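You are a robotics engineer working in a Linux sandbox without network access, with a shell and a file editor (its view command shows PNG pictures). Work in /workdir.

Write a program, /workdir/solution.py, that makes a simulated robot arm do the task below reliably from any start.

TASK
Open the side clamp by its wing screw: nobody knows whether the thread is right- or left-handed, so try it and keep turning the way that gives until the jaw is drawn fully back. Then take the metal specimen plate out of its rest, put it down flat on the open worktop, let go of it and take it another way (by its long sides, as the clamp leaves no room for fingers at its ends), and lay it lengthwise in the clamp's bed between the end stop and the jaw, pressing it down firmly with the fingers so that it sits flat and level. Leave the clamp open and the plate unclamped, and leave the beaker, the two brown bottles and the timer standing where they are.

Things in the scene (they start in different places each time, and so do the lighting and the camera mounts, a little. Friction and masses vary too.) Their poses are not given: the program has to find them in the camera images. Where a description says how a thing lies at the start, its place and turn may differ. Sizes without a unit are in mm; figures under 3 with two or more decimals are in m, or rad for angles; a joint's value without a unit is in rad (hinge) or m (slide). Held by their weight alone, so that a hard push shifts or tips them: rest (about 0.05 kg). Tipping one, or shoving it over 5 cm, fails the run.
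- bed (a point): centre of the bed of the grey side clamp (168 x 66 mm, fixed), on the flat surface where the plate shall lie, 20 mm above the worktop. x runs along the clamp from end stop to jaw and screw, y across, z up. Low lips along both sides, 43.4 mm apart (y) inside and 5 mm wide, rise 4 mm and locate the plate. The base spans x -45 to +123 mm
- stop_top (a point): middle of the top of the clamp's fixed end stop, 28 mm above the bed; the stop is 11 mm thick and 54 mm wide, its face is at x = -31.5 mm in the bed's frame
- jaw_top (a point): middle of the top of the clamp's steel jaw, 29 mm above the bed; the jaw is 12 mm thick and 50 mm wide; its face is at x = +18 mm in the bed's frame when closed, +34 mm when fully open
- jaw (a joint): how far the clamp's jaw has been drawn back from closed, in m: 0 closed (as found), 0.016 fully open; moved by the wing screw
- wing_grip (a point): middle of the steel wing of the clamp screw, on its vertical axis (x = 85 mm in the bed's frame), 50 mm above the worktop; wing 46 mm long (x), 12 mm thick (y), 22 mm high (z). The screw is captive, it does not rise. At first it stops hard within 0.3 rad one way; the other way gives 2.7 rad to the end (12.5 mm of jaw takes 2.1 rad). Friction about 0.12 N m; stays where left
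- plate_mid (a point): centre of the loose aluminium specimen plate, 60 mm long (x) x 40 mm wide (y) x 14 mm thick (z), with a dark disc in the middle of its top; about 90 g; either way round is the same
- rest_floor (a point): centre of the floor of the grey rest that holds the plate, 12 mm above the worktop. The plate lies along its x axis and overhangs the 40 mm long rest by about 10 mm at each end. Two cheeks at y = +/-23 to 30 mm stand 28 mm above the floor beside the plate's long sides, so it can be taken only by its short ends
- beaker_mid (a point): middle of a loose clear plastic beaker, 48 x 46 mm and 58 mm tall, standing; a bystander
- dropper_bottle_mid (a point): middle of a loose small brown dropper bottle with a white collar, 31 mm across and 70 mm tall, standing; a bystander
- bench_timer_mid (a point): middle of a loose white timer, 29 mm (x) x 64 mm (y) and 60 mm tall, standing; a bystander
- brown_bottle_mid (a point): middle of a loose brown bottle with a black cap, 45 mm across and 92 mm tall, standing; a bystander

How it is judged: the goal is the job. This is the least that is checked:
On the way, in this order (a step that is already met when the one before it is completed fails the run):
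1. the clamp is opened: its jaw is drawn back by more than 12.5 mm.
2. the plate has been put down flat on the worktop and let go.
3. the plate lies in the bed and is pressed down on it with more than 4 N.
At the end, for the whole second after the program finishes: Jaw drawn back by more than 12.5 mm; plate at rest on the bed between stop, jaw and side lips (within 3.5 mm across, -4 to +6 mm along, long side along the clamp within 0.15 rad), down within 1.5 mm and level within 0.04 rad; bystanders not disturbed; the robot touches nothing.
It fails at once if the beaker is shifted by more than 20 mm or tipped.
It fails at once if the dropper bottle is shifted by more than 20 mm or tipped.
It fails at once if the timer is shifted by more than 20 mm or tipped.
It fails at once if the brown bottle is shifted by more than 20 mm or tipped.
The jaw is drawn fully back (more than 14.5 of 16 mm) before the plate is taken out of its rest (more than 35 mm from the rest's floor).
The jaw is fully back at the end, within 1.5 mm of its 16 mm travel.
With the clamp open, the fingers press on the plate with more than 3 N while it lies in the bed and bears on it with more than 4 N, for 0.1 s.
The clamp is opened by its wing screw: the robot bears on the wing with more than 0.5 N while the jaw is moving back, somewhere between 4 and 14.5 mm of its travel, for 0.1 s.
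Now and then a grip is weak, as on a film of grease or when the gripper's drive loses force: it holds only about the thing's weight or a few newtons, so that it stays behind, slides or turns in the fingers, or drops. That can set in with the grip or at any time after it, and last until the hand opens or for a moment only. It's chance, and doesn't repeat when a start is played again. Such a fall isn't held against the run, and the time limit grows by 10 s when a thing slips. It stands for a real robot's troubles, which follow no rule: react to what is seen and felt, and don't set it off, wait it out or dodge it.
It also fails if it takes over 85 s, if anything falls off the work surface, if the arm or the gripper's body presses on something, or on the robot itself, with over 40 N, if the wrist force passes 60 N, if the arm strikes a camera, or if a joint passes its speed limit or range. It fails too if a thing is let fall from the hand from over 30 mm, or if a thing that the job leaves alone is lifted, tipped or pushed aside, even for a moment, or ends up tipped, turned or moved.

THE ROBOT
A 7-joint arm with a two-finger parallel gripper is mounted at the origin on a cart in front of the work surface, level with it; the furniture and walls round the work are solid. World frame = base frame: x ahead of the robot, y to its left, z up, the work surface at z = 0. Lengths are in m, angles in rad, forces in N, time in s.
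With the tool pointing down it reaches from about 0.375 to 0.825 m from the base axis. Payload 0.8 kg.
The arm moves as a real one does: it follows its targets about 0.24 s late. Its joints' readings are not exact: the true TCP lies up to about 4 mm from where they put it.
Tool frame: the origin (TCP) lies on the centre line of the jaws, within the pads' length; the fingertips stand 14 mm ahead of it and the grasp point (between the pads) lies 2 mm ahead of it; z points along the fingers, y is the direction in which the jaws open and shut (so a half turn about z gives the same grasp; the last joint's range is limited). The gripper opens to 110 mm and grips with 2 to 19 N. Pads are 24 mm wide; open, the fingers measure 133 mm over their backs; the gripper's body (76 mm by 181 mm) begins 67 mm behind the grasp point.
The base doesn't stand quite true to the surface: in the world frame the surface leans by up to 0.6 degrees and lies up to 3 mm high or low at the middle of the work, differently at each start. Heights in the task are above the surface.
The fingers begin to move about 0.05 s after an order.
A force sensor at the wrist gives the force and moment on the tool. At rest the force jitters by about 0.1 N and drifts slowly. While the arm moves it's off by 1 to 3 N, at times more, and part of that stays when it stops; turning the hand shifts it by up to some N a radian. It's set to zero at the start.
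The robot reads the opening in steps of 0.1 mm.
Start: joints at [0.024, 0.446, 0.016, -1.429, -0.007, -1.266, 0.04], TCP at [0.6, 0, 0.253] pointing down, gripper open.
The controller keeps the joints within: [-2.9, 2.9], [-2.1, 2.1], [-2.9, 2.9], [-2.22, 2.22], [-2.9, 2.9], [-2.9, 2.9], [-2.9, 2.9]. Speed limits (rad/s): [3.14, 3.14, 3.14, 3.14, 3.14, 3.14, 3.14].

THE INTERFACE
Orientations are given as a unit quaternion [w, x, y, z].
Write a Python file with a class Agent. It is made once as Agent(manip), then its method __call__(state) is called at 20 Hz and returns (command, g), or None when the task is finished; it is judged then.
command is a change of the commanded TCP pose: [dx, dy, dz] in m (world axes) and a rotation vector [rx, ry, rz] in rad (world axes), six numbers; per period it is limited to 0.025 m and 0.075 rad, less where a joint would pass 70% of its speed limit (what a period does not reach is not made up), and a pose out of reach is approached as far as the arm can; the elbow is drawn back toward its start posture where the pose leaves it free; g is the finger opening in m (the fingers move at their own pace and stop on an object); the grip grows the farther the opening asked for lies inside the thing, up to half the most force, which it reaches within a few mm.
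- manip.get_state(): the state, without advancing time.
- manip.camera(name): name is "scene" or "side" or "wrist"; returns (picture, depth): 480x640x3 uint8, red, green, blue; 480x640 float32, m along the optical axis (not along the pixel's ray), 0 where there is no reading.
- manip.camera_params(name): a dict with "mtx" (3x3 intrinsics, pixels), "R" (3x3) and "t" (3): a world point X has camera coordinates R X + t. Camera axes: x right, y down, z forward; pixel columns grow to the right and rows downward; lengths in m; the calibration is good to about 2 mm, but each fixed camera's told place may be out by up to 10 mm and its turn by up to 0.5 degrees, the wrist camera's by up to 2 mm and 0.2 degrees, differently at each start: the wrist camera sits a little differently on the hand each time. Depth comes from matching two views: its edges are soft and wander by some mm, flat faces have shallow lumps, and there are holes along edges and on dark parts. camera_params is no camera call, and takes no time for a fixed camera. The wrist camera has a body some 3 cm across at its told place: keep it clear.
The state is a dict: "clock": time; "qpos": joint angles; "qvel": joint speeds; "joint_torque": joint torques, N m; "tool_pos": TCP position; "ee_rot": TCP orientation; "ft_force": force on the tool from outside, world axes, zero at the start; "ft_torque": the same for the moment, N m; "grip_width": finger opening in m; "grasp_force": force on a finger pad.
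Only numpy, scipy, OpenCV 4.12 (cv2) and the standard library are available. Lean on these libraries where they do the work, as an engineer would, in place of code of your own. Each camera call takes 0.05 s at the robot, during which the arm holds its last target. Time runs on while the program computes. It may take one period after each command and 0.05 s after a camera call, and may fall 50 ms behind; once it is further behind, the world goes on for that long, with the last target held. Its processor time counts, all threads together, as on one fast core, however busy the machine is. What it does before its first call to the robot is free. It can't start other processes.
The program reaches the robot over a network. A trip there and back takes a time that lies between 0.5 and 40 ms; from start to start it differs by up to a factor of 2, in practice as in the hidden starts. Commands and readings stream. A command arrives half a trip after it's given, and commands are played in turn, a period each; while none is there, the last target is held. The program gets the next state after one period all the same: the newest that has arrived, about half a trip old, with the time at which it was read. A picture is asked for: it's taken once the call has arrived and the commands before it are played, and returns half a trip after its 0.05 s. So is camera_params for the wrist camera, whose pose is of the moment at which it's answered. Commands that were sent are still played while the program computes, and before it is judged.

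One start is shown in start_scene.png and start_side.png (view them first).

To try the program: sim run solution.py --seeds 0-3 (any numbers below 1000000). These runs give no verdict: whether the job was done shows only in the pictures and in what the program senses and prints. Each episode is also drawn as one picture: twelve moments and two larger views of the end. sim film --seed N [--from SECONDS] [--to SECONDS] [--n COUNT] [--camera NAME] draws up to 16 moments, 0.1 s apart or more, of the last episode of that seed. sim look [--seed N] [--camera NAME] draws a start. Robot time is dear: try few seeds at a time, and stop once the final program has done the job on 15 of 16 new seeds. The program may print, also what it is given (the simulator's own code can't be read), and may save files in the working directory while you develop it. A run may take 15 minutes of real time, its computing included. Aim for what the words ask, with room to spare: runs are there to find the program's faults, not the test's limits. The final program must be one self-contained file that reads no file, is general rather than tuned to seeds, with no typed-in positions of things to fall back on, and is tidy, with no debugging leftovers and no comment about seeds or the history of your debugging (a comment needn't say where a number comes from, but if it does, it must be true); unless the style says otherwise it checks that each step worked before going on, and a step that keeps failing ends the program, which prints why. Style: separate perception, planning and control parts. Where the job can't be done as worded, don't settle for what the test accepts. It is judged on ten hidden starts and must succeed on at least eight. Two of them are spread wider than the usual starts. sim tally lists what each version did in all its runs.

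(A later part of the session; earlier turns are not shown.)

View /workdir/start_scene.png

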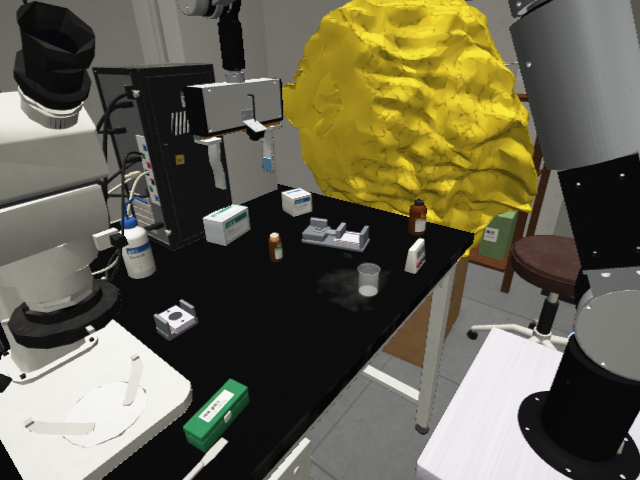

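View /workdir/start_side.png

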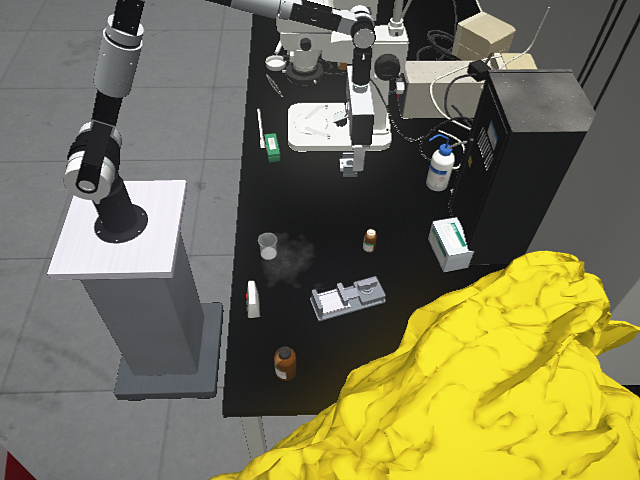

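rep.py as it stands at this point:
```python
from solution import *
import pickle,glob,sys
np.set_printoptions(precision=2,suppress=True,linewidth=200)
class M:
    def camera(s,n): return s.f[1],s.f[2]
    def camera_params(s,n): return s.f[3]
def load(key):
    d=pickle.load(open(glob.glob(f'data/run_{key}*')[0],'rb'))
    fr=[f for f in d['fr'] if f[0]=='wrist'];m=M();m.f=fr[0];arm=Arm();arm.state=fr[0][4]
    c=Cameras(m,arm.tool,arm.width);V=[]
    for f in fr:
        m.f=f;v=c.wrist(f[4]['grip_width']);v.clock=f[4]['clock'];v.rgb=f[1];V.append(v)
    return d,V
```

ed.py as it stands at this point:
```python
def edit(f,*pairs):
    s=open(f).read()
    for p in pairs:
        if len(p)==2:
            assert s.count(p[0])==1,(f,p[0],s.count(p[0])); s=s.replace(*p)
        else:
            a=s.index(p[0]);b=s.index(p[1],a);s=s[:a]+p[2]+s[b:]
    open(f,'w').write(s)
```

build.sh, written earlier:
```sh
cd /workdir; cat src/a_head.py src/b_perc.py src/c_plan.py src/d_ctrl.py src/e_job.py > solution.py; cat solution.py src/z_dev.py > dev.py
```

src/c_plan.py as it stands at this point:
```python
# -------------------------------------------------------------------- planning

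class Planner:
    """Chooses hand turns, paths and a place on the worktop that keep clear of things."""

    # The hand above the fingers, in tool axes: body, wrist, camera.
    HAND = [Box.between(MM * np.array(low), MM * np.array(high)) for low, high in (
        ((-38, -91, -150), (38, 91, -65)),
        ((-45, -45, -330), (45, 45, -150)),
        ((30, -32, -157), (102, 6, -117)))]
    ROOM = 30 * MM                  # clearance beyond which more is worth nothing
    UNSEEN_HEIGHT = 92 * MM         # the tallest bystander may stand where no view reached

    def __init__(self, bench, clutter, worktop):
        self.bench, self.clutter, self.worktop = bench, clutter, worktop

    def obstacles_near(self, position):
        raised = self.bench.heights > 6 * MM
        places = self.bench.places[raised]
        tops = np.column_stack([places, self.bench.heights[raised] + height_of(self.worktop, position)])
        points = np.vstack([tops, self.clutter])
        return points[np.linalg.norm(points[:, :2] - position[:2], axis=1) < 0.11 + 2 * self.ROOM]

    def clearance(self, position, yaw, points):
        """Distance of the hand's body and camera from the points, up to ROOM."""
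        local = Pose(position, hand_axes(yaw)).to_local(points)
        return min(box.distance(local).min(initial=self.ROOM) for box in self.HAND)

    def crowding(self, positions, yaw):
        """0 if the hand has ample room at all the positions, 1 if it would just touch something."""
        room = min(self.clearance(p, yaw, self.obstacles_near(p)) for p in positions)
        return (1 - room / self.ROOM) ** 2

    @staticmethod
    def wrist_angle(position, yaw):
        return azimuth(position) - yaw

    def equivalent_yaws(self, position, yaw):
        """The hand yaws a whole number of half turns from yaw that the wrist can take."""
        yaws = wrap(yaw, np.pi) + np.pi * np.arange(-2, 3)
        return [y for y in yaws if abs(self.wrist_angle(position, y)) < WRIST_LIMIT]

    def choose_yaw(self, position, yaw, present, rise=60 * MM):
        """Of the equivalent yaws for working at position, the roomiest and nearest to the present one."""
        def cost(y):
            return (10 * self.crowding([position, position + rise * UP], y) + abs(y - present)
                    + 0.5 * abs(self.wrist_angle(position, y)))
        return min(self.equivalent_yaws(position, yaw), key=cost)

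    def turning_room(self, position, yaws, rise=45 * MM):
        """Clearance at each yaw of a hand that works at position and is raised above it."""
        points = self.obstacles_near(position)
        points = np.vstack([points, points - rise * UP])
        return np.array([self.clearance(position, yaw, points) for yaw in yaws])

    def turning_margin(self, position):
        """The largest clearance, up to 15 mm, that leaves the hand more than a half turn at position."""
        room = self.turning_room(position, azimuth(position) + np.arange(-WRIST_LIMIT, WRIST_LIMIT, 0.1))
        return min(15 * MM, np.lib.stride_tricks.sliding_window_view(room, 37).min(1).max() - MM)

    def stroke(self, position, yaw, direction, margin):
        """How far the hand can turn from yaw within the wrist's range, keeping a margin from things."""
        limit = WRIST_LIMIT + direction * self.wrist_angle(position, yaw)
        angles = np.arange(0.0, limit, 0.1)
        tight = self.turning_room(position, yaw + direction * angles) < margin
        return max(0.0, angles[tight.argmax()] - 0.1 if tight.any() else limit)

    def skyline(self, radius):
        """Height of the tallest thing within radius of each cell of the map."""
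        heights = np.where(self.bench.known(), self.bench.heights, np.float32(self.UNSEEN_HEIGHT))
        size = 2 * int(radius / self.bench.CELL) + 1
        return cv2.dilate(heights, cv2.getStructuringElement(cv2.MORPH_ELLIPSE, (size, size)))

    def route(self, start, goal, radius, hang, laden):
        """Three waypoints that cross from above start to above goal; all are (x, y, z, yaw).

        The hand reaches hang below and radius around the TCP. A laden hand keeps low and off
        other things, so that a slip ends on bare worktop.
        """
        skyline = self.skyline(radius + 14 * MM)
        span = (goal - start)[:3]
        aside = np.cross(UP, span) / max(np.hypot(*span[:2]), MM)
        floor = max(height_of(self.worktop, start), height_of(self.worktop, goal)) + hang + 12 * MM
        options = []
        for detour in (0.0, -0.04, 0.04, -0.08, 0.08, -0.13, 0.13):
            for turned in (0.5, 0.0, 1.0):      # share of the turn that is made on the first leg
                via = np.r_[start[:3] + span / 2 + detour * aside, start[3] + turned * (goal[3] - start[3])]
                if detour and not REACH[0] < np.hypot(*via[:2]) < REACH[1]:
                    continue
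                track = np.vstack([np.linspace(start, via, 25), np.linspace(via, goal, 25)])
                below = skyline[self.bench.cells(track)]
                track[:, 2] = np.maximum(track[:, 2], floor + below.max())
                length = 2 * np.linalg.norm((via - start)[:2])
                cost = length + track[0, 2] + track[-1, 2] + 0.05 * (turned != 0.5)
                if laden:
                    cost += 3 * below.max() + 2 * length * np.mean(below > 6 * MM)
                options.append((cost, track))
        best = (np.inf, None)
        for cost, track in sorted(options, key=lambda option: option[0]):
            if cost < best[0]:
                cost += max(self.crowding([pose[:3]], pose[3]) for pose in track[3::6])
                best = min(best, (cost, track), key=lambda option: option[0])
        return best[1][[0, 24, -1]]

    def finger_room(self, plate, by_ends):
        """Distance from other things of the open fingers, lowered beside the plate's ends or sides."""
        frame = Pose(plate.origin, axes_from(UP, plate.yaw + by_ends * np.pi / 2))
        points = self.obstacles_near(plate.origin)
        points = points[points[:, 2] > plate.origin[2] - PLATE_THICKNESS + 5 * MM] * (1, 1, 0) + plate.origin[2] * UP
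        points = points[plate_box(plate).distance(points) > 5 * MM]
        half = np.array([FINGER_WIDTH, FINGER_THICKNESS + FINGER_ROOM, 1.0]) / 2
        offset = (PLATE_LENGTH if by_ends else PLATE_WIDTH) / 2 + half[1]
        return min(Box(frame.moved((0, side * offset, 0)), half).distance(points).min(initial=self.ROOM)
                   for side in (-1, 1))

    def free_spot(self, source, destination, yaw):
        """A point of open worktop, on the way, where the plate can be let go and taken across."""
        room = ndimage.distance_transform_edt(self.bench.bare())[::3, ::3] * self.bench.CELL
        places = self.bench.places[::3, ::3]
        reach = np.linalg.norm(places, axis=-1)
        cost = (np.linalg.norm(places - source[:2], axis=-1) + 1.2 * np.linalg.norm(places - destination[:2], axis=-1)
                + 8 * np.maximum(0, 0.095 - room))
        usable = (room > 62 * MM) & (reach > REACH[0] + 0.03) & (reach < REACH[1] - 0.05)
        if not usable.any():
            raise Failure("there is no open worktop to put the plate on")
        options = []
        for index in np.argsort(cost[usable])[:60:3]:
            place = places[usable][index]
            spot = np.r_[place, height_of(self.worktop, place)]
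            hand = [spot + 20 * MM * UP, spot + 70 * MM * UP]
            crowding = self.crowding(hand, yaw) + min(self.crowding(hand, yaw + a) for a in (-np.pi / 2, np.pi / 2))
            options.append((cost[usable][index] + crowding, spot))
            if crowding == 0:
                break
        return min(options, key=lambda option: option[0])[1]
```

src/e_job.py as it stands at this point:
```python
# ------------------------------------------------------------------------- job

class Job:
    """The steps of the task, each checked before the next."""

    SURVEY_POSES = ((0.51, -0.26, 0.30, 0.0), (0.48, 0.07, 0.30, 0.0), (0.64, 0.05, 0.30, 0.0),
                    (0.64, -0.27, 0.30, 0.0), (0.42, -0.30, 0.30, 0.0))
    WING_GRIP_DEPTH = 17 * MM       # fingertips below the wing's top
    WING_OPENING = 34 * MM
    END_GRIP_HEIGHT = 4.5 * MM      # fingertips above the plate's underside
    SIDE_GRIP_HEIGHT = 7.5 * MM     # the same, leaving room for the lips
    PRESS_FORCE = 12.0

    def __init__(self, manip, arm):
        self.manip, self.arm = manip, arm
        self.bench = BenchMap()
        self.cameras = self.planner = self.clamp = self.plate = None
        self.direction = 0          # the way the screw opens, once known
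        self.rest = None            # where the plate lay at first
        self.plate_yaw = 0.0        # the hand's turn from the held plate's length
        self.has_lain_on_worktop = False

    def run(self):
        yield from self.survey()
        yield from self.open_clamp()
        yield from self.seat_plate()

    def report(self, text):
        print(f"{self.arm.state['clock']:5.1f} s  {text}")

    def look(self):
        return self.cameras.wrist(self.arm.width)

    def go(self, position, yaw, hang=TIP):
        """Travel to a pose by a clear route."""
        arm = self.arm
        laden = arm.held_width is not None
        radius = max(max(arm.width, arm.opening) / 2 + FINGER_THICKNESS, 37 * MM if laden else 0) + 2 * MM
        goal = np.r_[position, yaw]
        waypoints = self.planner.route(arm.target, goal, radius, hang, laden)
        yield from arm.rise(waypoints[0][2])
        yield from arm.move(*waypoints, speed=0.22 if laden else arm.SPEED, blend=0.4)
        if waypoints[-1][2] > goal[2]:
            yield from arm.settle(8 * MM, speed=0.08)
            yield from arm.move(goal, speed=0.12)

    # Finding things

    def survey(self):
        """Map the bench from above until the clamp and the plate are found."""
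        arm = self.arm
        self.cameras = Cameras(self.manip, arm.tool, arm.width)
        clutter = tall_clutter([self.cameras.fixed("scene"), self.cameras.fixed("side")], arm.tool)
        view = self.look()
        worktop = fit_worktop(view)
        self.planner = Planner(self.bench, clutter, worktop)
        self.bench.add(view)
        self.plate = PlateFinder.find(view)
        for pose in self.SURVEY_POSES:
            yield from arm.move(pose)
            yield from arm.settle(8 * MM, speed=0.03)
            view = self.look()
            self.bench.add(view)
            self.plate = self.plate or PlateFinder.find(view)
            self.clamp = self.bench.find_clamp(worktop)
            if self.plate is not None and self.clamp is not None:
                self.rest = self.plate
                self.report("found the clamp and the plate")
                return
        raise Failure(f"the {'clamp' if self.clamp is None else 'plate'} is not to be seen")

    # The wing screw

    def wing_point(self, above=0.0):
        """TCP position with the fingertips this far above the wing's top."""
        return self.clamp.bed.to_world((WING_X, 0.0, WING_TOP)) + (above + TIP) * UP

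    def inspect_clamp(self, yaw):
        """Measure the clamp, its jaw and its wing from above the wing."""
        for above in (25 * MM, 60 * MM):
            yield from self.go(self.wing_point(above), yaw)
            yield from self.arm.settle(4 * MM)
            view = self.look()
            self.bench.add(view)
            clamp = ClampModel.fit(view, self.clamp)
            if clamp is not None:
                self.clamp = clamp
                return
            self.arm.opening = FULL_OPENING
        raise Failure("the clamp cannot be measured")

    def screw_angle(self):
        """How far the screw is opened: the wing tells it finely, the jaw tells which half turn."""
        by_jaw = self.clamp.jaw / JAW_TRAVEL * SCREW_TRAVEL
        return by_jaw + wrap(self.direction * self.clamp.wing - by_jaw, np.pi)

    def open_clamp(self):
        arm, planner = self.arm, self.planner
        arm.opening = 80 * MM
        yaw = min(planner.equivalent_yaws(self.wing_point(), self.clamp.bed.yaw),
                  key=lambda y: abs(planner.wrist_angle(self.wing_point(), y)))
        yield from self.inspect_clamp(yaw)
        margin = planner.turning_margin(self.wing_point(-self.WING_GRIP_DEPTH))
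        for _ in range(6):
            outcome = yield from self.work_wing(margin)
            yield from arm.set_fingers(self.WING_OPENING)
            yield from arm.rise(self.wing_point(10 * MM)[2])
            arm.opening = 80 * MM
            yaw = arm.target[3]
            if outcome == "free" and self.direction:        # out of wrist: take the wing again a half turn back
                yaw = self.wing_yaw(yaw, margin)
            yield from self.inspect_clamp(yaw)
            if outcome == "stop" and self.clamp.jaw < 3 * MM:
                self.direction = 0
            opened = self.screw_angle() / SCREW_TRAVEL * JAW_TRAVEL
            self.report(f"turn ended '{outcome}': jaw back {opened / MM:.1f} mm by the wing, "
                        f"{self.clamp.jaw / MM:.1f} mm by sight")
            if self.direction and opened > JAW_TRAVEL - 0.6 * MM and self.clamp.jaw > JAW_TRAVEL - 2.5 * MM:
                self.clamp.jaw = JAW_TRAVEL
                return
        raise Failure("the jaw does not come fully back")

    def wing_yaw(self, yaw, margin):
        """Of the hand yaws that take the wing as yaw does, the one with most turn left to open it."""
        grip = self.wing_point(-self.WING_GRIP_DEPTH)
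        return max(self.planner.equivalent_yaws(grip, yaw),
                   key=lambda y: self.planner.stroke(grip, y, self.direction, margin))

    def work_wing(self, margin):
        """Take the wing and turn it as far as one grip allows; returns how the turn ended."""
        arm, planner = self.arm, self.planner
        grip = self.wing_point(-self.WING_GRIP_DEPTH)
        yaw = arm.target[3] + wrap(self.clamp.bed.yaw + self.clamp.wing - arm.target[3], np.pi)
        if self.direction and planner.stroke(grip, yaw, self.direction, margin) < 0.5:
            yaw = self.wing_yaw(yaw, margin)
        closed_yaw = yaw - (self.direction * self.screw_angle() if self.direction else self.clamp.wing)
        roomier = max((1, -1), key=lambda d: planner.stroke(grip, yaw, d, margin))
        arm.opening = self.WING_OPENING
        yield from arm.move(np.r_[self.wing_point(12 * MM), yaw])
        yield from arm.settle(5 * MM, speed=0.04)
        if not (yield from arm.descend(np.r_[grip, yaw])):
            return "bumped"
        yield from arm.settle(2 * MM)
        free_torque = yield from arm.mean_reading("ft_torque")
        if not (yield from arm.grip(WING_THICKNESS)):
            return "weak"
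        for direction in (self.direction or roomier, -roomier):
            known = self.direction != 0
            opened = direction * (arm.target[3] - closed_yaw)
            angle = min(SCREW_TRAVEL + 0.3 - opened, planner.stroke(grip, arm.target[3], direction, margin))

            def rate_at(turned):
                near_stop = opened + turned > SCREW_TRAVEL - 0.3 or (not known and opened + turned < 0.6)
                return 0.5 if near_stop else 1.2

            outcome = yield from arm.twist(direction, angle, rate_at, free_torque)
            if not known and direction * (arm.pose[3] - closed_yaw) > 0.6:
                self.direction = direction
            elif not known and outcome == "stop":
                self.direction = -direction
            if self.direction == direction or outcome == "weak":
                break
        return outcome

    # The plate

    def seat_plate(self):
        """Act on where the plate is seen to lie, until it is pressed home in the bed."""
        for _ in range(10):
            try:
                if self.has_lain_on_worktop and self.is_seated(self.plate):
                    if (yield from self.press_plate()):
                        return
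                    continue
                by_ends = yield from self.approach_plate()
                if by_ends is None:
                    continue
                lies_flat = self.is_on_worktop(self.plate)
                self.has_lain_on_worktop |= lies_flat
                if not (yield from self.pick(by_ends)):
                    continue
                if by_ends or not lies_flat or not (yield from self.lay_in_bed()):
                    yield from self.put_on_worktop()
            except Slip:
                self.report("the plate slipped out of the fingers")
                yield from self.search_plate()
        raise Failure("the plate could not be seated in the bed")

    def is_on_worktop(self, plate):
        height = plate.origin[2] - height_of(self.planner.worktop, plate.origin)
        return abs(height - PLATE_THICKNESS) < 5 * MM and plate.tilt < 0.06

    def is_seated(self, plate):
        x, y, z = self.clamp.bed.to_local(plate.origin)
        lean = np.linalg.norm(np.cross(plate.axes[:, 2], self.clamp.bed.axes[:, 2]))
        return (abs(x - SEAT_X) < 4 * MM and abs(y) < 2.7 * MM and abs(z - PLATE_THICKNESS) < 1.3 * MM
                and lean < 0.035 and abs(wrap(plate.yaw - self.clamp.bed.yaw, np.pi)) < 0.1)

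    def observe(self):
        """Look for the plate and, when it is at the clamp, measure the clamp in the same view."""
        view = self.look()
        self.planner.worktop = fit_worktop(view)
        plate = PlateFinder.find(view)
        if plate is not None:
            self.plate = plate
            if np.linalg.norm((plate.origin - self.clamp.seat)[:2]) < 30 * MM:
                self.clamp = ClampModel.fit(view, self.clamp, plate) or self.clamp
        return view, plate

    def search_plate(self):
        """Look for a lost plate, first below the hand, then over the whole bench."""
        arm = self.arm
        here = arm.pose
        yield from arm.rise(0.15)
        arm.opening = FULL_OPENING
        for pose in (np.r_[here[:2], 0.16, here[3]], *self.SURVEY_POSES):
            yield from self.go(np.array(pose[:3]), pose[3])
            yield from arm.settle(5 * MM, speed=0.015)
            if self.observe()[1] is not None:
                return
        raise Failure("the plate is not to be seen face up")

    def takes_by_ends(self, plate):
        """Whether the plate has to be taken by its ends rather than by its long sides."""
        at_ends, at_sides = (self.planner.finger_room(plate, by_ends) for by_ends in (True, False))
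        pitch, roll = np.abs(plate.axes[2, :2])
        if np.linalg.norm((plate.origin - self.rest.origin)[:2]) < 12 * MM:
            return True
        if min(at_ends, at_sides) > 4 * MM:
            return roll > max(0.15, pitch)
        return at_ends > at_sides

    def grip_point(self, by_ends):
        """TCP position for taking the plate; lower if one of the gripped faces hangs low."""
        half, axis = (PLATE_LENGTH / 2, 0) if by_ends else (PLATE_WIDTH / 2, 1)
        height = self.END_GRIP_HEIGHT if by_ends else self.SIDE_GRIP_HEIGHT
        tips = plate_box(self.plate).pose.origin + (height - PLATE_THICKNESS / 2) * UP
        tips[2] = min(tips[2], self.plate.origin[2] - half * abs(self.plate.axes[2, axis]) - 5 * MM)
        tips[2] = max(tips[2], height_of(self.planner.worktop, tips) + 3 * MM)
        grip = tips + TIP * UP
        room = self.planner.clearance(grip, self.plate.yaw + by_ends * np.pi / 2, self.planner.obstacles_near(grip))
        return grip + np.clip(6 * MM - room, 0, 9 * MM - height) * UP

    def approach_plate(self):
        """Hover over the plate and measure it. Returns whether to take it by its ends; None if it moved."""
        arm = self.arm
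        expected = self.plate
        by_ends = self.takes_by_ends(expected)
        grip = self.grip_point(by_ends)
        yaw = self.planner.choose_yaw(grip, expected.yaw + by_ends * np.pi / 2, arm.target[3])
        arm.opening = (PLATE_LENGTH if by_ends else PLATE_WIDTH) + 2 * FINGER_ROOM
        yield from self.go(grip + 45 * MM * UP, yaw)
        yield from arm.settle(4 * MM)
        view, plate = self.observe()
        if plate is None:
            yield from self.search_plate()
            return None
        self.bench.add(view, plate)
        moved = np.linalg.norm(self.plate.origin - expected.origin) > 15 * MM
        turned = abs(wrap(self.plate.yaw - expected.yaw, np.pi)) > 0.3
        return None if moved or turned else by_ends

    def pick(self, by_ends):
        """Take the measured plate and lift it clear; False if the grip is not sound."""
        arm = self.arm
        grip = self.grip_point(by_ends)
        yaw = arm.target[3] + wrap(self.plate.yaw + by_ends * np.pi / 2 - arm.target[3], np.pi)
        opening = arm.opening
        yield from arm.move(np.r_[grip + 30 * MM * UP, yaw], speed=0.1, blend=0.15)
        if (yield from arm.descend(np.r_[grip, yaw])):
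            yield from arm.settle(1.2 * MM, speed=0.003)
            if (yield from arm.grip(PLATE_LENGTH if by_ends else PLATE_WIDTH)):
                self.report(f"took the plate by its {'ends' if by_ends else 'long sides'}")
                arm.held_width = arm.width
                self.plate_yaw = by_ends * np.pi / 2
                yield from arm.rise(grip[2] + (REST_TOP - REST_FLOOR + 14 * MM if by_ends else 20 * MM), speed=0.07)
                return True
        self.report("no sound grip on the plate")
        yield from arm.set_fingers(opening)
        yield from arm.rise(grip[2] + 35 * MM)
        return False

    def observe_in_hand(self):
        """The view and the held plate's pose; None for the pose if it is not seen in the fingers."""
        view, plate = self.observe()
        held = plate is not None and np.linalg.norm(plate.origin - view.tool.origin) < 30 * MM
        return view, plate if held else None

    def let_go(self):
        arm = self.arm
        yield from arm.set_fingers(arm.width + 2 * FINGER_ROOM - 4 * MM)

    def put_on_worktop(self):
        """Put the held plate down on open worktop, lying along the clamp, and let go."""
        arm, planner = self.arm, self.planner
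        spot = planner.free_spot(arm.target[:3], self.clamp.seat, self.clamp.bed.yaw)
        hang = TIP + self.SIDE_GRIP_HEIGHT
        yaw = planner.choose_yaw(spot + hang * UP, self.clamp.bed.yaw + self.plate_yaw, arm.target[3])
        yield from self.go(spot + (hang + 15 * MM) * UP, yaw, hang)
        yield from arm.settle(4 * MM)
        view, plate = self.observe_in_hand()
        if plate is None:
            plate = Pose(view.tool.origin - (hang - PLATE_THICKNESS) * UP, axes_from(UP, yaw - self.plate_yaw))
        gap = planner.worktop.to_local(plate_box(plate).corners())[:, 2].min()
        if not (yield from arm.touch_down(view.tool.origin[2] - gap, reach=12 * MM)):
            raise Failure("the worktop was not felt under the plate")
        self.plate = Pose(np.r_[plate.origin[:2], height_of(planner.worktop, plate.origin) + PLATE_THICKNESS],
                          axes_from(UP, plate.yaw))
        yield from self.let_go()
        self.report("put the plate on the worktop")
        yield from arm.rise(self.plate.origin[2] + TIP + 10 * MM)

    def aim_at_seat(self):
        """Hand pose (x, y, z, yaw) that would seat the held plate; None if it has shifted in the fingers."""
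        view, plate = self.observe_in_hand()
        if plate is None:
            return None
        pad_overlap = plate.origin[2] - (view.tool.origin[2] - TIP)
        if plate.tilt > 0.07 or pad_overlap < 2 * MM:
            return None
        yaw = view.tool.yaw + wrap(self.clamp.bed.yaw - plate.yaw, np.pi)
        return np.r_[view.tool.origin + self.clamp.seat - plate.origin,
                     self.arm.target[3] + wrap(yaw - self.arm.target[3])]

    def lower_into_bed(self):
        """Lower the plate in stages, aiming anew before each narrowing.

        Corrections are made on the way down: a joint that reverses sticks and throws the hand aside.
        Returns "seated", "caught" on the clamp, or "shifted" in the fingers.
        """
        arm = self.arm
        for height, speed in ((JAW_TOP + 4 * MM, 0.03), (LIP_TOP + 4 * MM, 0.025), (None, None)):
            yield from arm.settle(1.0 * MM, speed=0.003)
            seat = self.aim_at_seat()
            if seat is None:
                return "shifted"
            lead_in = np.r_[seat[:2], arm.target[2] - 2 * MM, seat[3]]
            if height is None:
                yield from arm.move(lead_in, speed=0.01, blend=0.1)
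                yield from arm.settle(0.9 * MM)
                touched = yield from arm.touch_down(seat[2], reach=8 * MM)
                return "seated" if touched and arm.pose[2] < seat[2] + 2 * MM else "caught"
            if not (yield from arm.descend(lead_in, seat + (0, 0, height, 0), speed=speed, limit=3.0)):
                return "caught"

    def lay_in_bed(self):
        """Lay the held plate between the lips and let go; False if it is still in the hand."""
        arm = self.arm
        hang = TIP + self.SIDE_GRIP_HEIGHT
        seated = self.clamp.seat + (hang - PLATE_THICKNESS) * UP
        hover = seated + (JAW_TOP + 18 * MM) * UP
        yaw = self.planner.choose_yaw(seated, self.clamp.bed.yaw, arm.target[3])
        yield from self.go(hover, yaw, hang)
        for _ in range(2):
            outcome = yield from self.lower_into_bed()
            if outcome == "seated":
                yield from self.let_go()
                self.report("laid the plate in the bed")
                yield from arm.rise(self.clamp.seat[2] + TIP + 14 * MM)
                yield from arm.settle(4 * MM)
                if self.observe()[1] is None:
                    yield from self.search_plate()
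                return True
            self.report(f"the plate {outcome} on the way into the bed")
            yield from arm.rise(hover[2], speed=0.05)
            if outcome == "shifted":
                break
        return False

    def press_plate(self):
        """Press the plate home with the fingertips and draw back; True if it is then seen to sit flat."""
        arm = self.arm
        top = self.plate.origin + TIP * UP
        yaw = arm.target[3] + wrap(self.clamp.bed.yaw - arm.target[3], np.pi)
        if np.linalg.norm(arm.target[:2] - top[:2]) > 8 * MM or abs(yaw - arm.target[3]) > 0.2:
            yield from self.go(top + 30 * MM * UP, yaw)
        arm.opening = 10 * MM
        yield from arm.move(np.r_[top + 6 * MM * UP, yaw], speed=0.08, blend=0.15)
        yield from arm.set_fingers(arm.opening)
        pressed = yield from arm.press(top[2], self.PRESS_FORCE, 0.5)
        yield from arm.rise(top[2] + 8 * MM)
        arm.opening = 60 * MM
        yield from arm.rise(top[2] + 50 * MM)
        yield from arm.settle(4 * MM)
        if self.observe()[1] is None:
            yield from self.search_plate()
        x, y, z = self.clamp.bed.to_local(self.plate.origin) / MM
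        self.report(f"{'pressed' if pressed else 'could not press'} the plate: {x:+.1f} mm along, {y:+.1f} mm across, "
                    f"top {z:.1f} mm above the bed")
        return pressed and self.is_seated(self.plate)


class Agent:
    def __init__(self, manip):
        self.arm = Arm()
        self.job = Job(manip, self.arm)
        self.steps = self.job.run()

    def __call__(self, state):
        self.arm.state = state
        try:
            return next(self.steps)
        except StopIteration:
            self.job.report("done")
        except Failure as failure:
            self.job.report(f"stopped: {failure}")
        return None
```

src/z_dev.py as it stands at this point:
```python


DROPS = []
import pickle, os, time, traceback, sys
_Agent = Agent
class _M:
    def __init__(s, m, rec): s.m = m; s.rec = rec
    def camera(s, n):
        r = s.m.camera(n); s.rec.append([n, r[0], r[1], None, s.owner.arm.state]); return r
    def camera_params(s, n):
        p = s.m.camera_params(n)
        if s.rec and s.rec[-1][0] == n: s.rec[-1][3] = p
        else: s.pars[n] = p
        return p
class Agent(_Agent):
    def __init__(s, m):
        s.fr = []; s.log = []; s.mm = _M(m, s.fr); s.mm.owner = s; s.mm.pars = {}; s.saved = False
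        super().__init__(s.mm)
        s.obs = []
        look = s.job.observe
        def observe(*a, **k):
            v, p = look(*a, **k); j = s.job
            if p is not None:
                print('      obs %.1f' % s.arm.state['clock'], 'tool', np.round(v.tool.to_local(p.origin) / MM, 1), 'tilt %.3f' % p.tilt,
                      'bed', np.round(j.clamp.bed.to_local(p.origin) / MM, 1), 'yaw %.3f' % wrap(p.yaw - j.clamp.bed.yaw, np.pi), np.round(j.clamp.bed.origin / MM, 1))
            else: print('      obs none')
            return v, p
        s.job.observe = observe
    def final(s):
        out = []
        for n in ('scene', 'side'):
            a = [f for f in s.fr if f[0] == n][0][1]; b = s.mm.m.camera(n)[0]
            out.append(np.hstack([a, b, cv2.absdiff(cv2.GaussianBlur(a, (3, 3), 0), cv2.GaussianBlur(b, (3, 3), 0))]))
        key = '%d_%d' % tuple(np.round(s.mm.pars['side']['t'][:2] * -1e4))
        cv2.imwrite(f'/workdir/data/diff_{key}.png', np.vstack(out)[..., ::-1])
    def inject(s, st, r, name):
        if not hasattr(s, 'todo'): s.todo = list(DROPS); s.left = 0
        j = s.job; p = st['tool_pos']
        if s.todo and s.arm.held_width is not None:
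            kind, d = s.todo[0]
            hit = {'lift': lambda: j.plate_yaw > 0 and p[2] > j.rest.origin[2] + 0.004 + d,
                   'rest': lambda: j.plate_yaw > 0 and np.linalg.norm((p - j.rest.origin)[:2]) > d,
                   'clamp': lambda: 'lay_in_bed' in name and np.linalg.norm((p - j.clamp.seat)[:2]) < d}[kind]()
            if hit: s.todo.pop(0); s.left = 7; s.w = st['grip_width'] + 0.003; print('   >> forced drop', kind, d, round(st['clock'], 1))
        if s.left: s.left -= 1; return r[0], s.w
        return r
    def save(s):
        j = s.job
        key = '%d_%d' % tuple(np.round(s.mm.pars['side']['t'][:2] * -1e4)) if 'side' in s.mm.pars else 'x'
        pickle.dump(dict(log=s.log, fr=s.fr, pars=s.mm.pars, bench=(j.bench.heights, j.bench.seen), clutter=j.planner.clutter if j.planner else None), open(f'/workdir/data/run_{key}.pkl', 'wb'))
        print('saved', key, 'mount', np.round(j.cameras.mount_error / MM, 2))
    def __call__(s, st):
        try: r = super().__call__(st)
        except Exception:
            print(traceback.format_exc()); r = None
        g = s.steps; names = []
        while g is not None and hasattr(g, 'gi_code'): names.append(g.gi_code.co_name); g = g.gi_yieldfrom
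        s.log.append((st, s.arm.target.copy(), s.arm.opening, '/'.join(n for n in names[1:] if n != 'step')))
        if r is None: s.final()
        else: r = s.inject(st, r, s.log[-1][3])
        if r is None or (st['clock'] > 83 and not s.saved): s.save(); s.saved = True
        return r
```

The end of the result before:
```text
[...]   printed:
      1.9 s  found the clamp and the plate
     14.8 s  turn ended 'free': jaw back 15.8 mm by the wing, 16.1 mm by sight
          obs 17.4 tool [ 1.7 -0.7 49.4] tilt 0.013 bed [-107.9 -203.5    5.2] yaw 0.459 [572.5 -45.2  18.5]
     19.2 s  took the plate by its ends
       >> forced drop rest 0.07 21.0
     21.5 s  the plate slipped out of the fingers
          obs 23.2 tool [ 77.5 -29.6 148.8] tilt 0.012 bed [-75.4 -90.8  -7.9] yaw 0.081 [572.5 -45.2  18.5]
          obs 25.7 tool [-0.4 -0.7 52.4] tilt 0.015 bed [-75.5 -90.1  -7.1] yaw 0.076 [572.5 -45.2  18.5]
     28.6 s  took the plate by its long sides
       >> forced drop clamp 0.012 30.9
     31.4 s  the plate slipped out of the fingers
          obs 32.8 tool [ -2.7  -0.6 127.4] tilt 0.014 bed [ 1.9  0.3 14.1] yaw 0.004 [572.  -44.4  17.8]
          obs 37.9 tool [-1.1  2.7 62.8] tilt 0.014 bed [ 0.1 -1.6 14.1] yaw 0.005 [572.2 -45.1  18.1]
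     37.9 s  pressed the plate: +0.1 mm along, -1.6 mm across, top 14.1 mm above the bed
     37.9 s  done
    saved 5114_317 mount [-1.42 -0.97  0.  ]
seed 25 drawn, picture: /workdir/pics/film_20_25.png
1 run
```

```bash
cd /workdir; cat > t5.py <<'E'
from rep import *
rows=[]
for k in sys.argv[1:]:
    d,V=load(k);v=V[-6];rows.append(np.hstack([cv2.resize(v.rgb[120:420,170:570,::-1],None,fx=1.6,fy=1.6),V[-5].rgb[...,::-1],V[-4].rgb[...,::-1]]))
cv2.imwrite('m.png',np.vstack(rows))
E
python3 t5.py 5286 5020; sim film --seed 3 --from 17.2 --to 18.7 --n 12 --camera wrist
```

View /workdir/m.png

```text
picture: /workdir/pics/part_0_3.png
```

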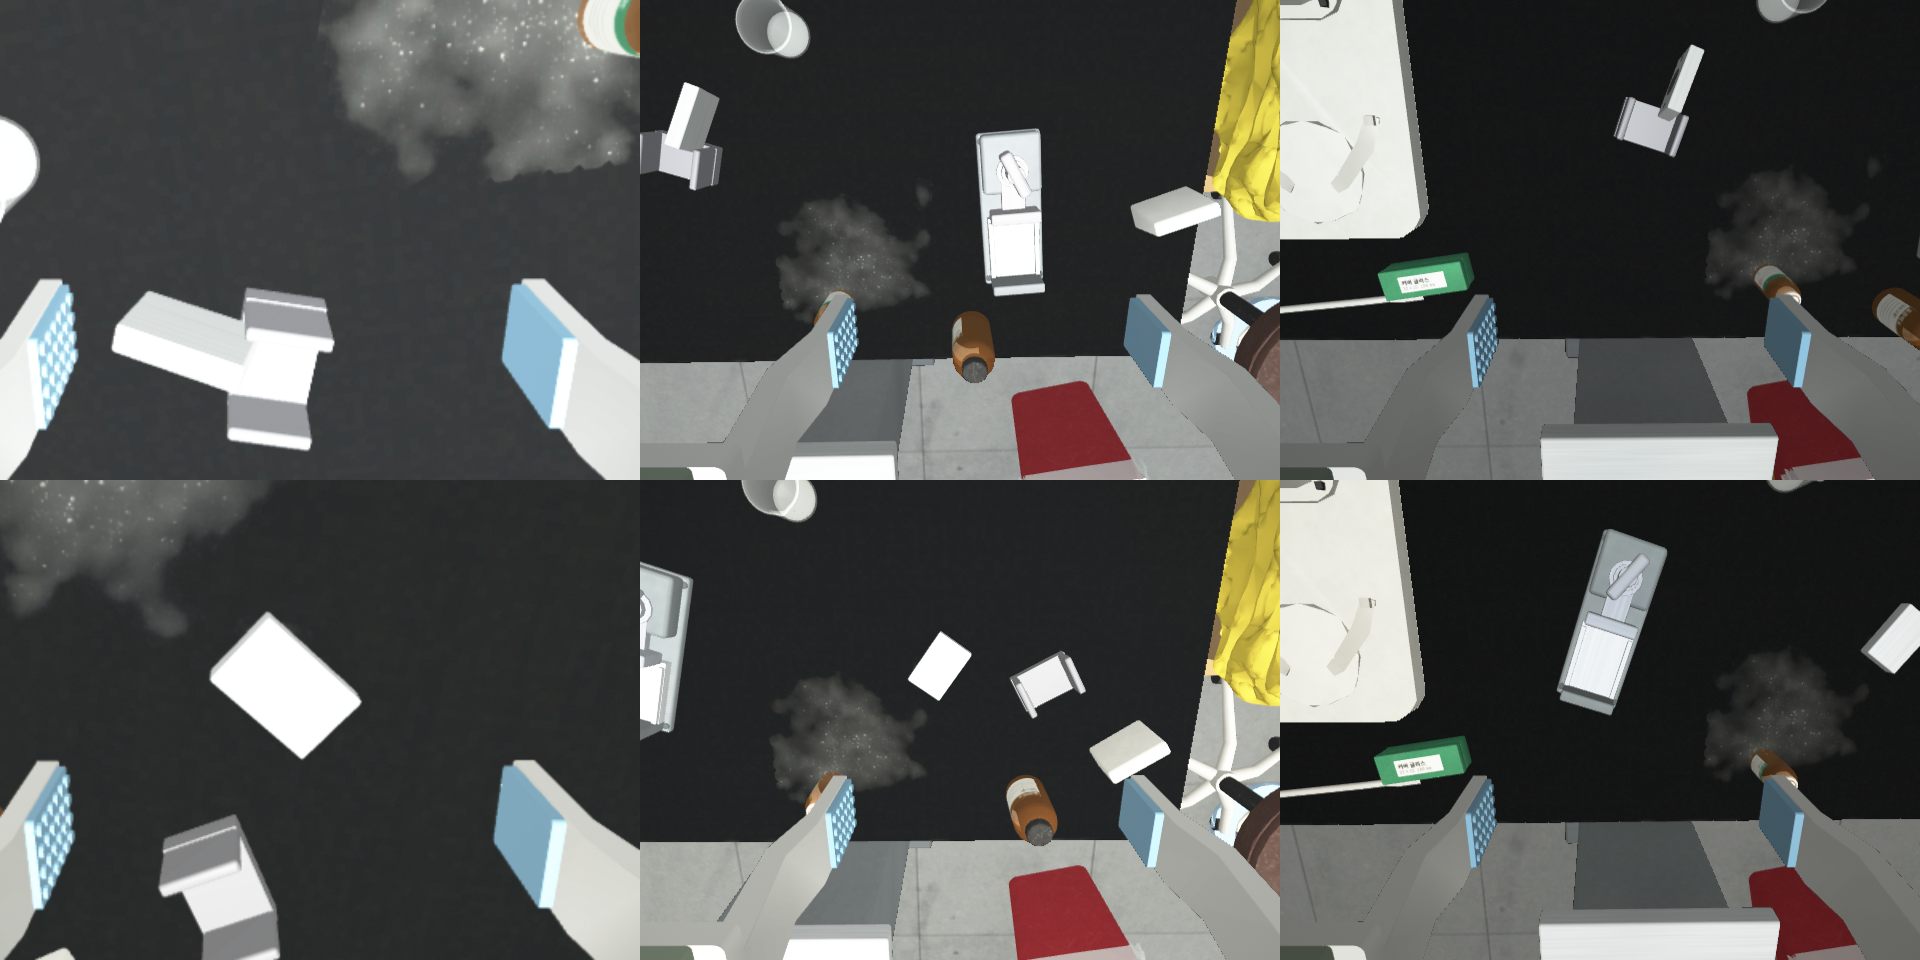

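```bash
cd /workdir; python3 - <<'E'
from ed import edit
edit('src/c_plan.py',("    def finger_room(",'''    def way_out(self, position, yaw, destination, radius):
        """Where to carry the plate lengthwise out of its rest, or None if both ways are barred.

        A plate that slips over a cheek tumbles; one that slips between the cheeks stays face up.
        """
        skyline = self.skyline(radius + 10 * MM)
        ends = [position + side * 65 * MM * heading(yaw) for side in (-1, 1)]
        ends = [end for end in ends if REACH[0] < np.hypot(*end[:2]) < REACH[1]
                and skyline[self.bench.cells(np.linspace(position, end, 10))].max() < REST_TOP + 6 * MM
                and self.crowding([end], yaw + self.side_of(position, yaw)) < 0.3]
        return min(ends, key=lambda end: np.linalg.norm(end - destination), default=None)

    def finger_room('''))
edit('src/c_plan.py',("def way_out(self, position, yaw, destination, radius):","def way_out(self, position, yaw, destination, radius):"),
("side * 65 * MM * heading(yaw)","side * 65 * MM * heading(yaw + np.pi / 2)"),("yaw + self.side_of(position, yaw))","yaw)"),
('"""Where to carry the plate lengthwise out of its rest, or None if both ways are barred.','"""Where a hand at yaw can carry the plate lengthwise out of its rest; None if both ways are barred.'))
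edit('src/e_job.py',
("        self.has_lain_on_worktop = False\n","        self.was_put_down = False\n"),
("    def go(self","        goal = np.r_",'''    def hand_radius(self):
        """How far the fingers, and the plate if it is held, stand out from the TCP."""
        arm = self.arm
        fingers = np.hypot(max(arm.width, arm.opening) / 2 + FINGER_THICKNESS, FINGER_WIDTH / 2)
        return max(fingers, np.hypot(PLATE_LENGTH, PLATE_WIDTH) / 2) if arm.held_width else fingers

    def go(self, position, yaw, hang=TIP):
        """Travel to a pose by a clear route."""
        arm = self.arm
        laden = arm.held_width is not None
'''),
("goal, radius, hang, laden)","goal, self.hand_radius(), hang, laden)"),
("    def seat_plate(","            except Slip",'''    def seat_plate(self):
        """Act on where the plate is seen to lie, until it is pressed home in the bed."""
        for _ in range(10):
            try:
                if self.was_put_down and self.is_seated(self.plate):
                    if (yield from self.press_plate()):
                        return
                    continue
                by_ends = yield from self.approach_plate()
                if by_ends is None:
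                    continue
                ready = self.was_put_down and self.is_on_worktop(self.plate) and not by_ends
                if not (yield from self.pick(by_ends)):
                    continue
                if not ready or not (yield from self.lay_in_bed()):
                    yield from self.put_on_worktop()
'''),
("        if np.linalg.norm((plate.origin - self.rest.origin)[:2]) < 12 * MM:\n","        if self.is_at_rest(plate.origin):\n"),
("            return roll > max(0.15, pitch)\n","            return roll > pitch if plate.tilt > 0.15 else not self.was_put_down\n"),
("    def is_on_worktop(",'''    def is_at_rest(self, point):
        return np.linalg.norm((point - self.rest.origin)[:2]) < 12 * MM

    def is_on_worktop('''),
("        spot = planner.free_spot(",'''        if self.is_at_rest(arm.target[:3]):
            way_out = planner.way_out(arm.target[:3], arm.target[3], self.clamp.seat, self.hand_radius())
            if way_out is not None:
                yield from arm.settle(5 * MM, speed=0.04)
                yield from arm.move(np.r_[way_out, arm.target[3]], speed=0.15)
        spot = planner.free_spot('''),
('''        self.report("put the plate on the worktop")''','''        self.was_put_down = True
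        self.report("put the plate on the worktop")'''))
s=open('src/e_job.py').read().replace("is_at_rest","is_over_rest");open('src/e_job.py','w').write(s)
edit('src/z_dev.py',("        if s.todo and s.arm.held_width is not None:",'''        if s.todo and s.todo[0][0] == 'wing':
            if 'twist' in name:
                s.y0 = getattr(s, 'y0', s.arm.target[3])
                if abs(s.arm.target[3] - s.y0) > s.todo[0][1]: s.weak = True
            if getattr(s, 'weak', False):
                if r[1] > 0.02: s.weak = False; s.todo.pop(0); print('   >> forced weak wing grip ended', round(st['clock'], 1))
                else: return r[0], st['grip_width'] - 0.0004
        elif s.todo and s.arm.held_width is not None:'''))
E
sh build.sh; rm -f data/run_*
i=0; for D in "[('rest',.004),('clamp',.045)]" "[('rest',.018),('clamp',.025)]" "[('wing',1.2),('clamp',.06)]"; do i=$((i+1)); sed "s/^DROPS = .*/DROPS = $D/" dev.py > drop$i.py; done
sim run drop1.py --seeds 3; sim run drop2.py --seeds 10; sim run drop3.py --seeds 14
```

```text
seed 3: ran (30.11 s, 0.88 s of it while the program computed)
  peaks (forces smoothed over 0.04 s; joint_speed as a share of its limit): {'wrist_N': 10.93, 'joint_speed': 0.58}
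  printed:
      1.8 s  found the clamp and the plate
     11.5 s  turn ended 'stop': jaw back 16.0 mm by the wing, 16.5 mm by sight
          obs 14.0 tool [ 1.6 -1.2 50.1] tilt 0.005 bed [125.3 331.4   3.4] yaw -0.419 [ 449.4 -307.4   15.7]
     15.9 s  took the plate by its ends
       >> forced drop rest 0.004 17.1
     17.7 s  the plate slipped out of the fingers
          obs none
          obs none
          obs none
          obs none
          obs none
          obs none
     28.5 s  stopped: the plate is not to be seen face up
    saved 5286_559 mount [-0.45  0.27  0.  ]
seed 3 drawn, picture: /workdir/pics/film_21_3.png
1 run
seed 10: ran (44.84 s, 0.86 s of it while the program computed)
  peaks (forces smoothed over 0.04 s; joint_speed as a share of its limit): {'wrist_N': 16.31, 'joint_speed': 0.41}
  printed:
      2.1 s  found the clamp and the plate
     12.3 s  turn ended 'stop': jaw back 16.1 mm by the wing, 16.3 mm by sight
          obs 15.2 tool [-0.8 -0.4 49.3] tilt 0.017 bed [ 135.8 -397.4    5.1] yaw 0.806 [492.7  79.6  21.1]
     17.0 s  took the plate by its ends
       >> forced drop rest 0.018 18.4
     19.0 s  the plate slipped out of the fingers
          obs 20.5 tool [ -2.6 -10.7 146.9] tilt 0.018 bed [ 174.5 -360.6   -5.8] yaw 0.719 [492.7  79.6  21.1]
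          obs 22.9 tool [ 1.4  1.6 50.5] tilt 0.019 bed [ 175.8 -360.7   -5.6] yaw 0.713 [492.7  79.6  21.1]
     25.5 s  took the plate by its long sides
          obs 29.3 tool [-0.2  0.1  7.9] tilt 0.018 bed [  52.6 -127.7   11.2] yaw 0.001 [492.7  79.6  21.1]
     31.0 s  put the plate on the worktop
          obs 32.3 tool [-0.1 -0.3 51.1] tilt 0.018 bed [  52.7 -127.3   -6.3] yaw -0.000 [492.7  79.6  21.1]
     34.1 s  took the plate by its long sides
       >> forced drop clamp 0.025 36.3
     36.8 s  the plate slipped out of the fingers
          obs 38.1 tool [ -1.6  -0.2 123.5] tilt 0.018 bed [ 0.3 -0.1 14.1] yaw -0.054 [493.1  79.9  21.1]
          obs 43.1 tool [-0.3  0.4 63.7] tilt 0.018 bed [-0.5 -0.2 14.2] yaw -0.043 [493.2  79.5  20.5]
     43.1 s  pressed the plate: -0.5 mm along, -0.2 mm across, top 14.2 mm above the bed
     43.1 s  done
    saved 5020_385 mount [-1.32 -0.97  0.  ]
seed 10 drawn, picture: /workdir/pics/film_22_10.png
1 run
seed 14: ran (39.71 s, 0.81 s of it while the program computed)
  peaks (forces smoothed over 0.04 s; joint_speed as a share of its limit): {'wrist_N': 11.91, 'joint_speed': 0.41}
  printed:
      2.1 s  found the clamp and the plate
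       >> forced weak wing grip ended 10.7
     12.4 s  turn ended 'stop': jaw back 16.0 mm by the wing, 16.5 mm by sight
          obs 14.9 tool [ 2.2 -0.5 51.2] tilt 0.006 bed [147.5 318.4   3.4] yaw -0.147 [ 555.7 -248.9   20.7]
     16.9 s  took the plate by its ends
          obs 21.1 tool [0.2 0.2 3.9] tilt 0.005 bed [ 16.4 133.1  11.4] yaw 0.001 [ 555.7 -248.9   20.7]
     22.9 s  put the plate on the worktop
          obs 25.8 tool [ 1.6  1.1 52.2] tilt 0.004 bed [ 16.7 132.7  -7.4] yaw 0.000 [ 555.7 -248.9   20.7]
     28.4 s  took the plate by its long sides
       >> forced drop clamp 0.06 30.4
     30.9 s  the plate slipped out of the fingers
          obs 32.2 tool [  1.8   0.  123.7] tilt 0.001 bed [ 2.6 -0.5 14.2] yaw -0.016 [ 555.7 -247.8   21. ]
          obs 38.1 tool [-1.  -0.1 64. ] tilt 0.003 bed [ 1.7  0.2 14.2] yaw -0.014 [ 555.7 -248.4   20.2]
     38.1 s  pressed the plate: +1.7 mm along, +0.2 mm across, top 14.2 mm above the bed
     38.1 s  done
    saved 5211_814 mount [-0.95  0.59  0.  ]
seed 14 drawn, picture: /workdir/pics/film_23_14.png
1 run
```

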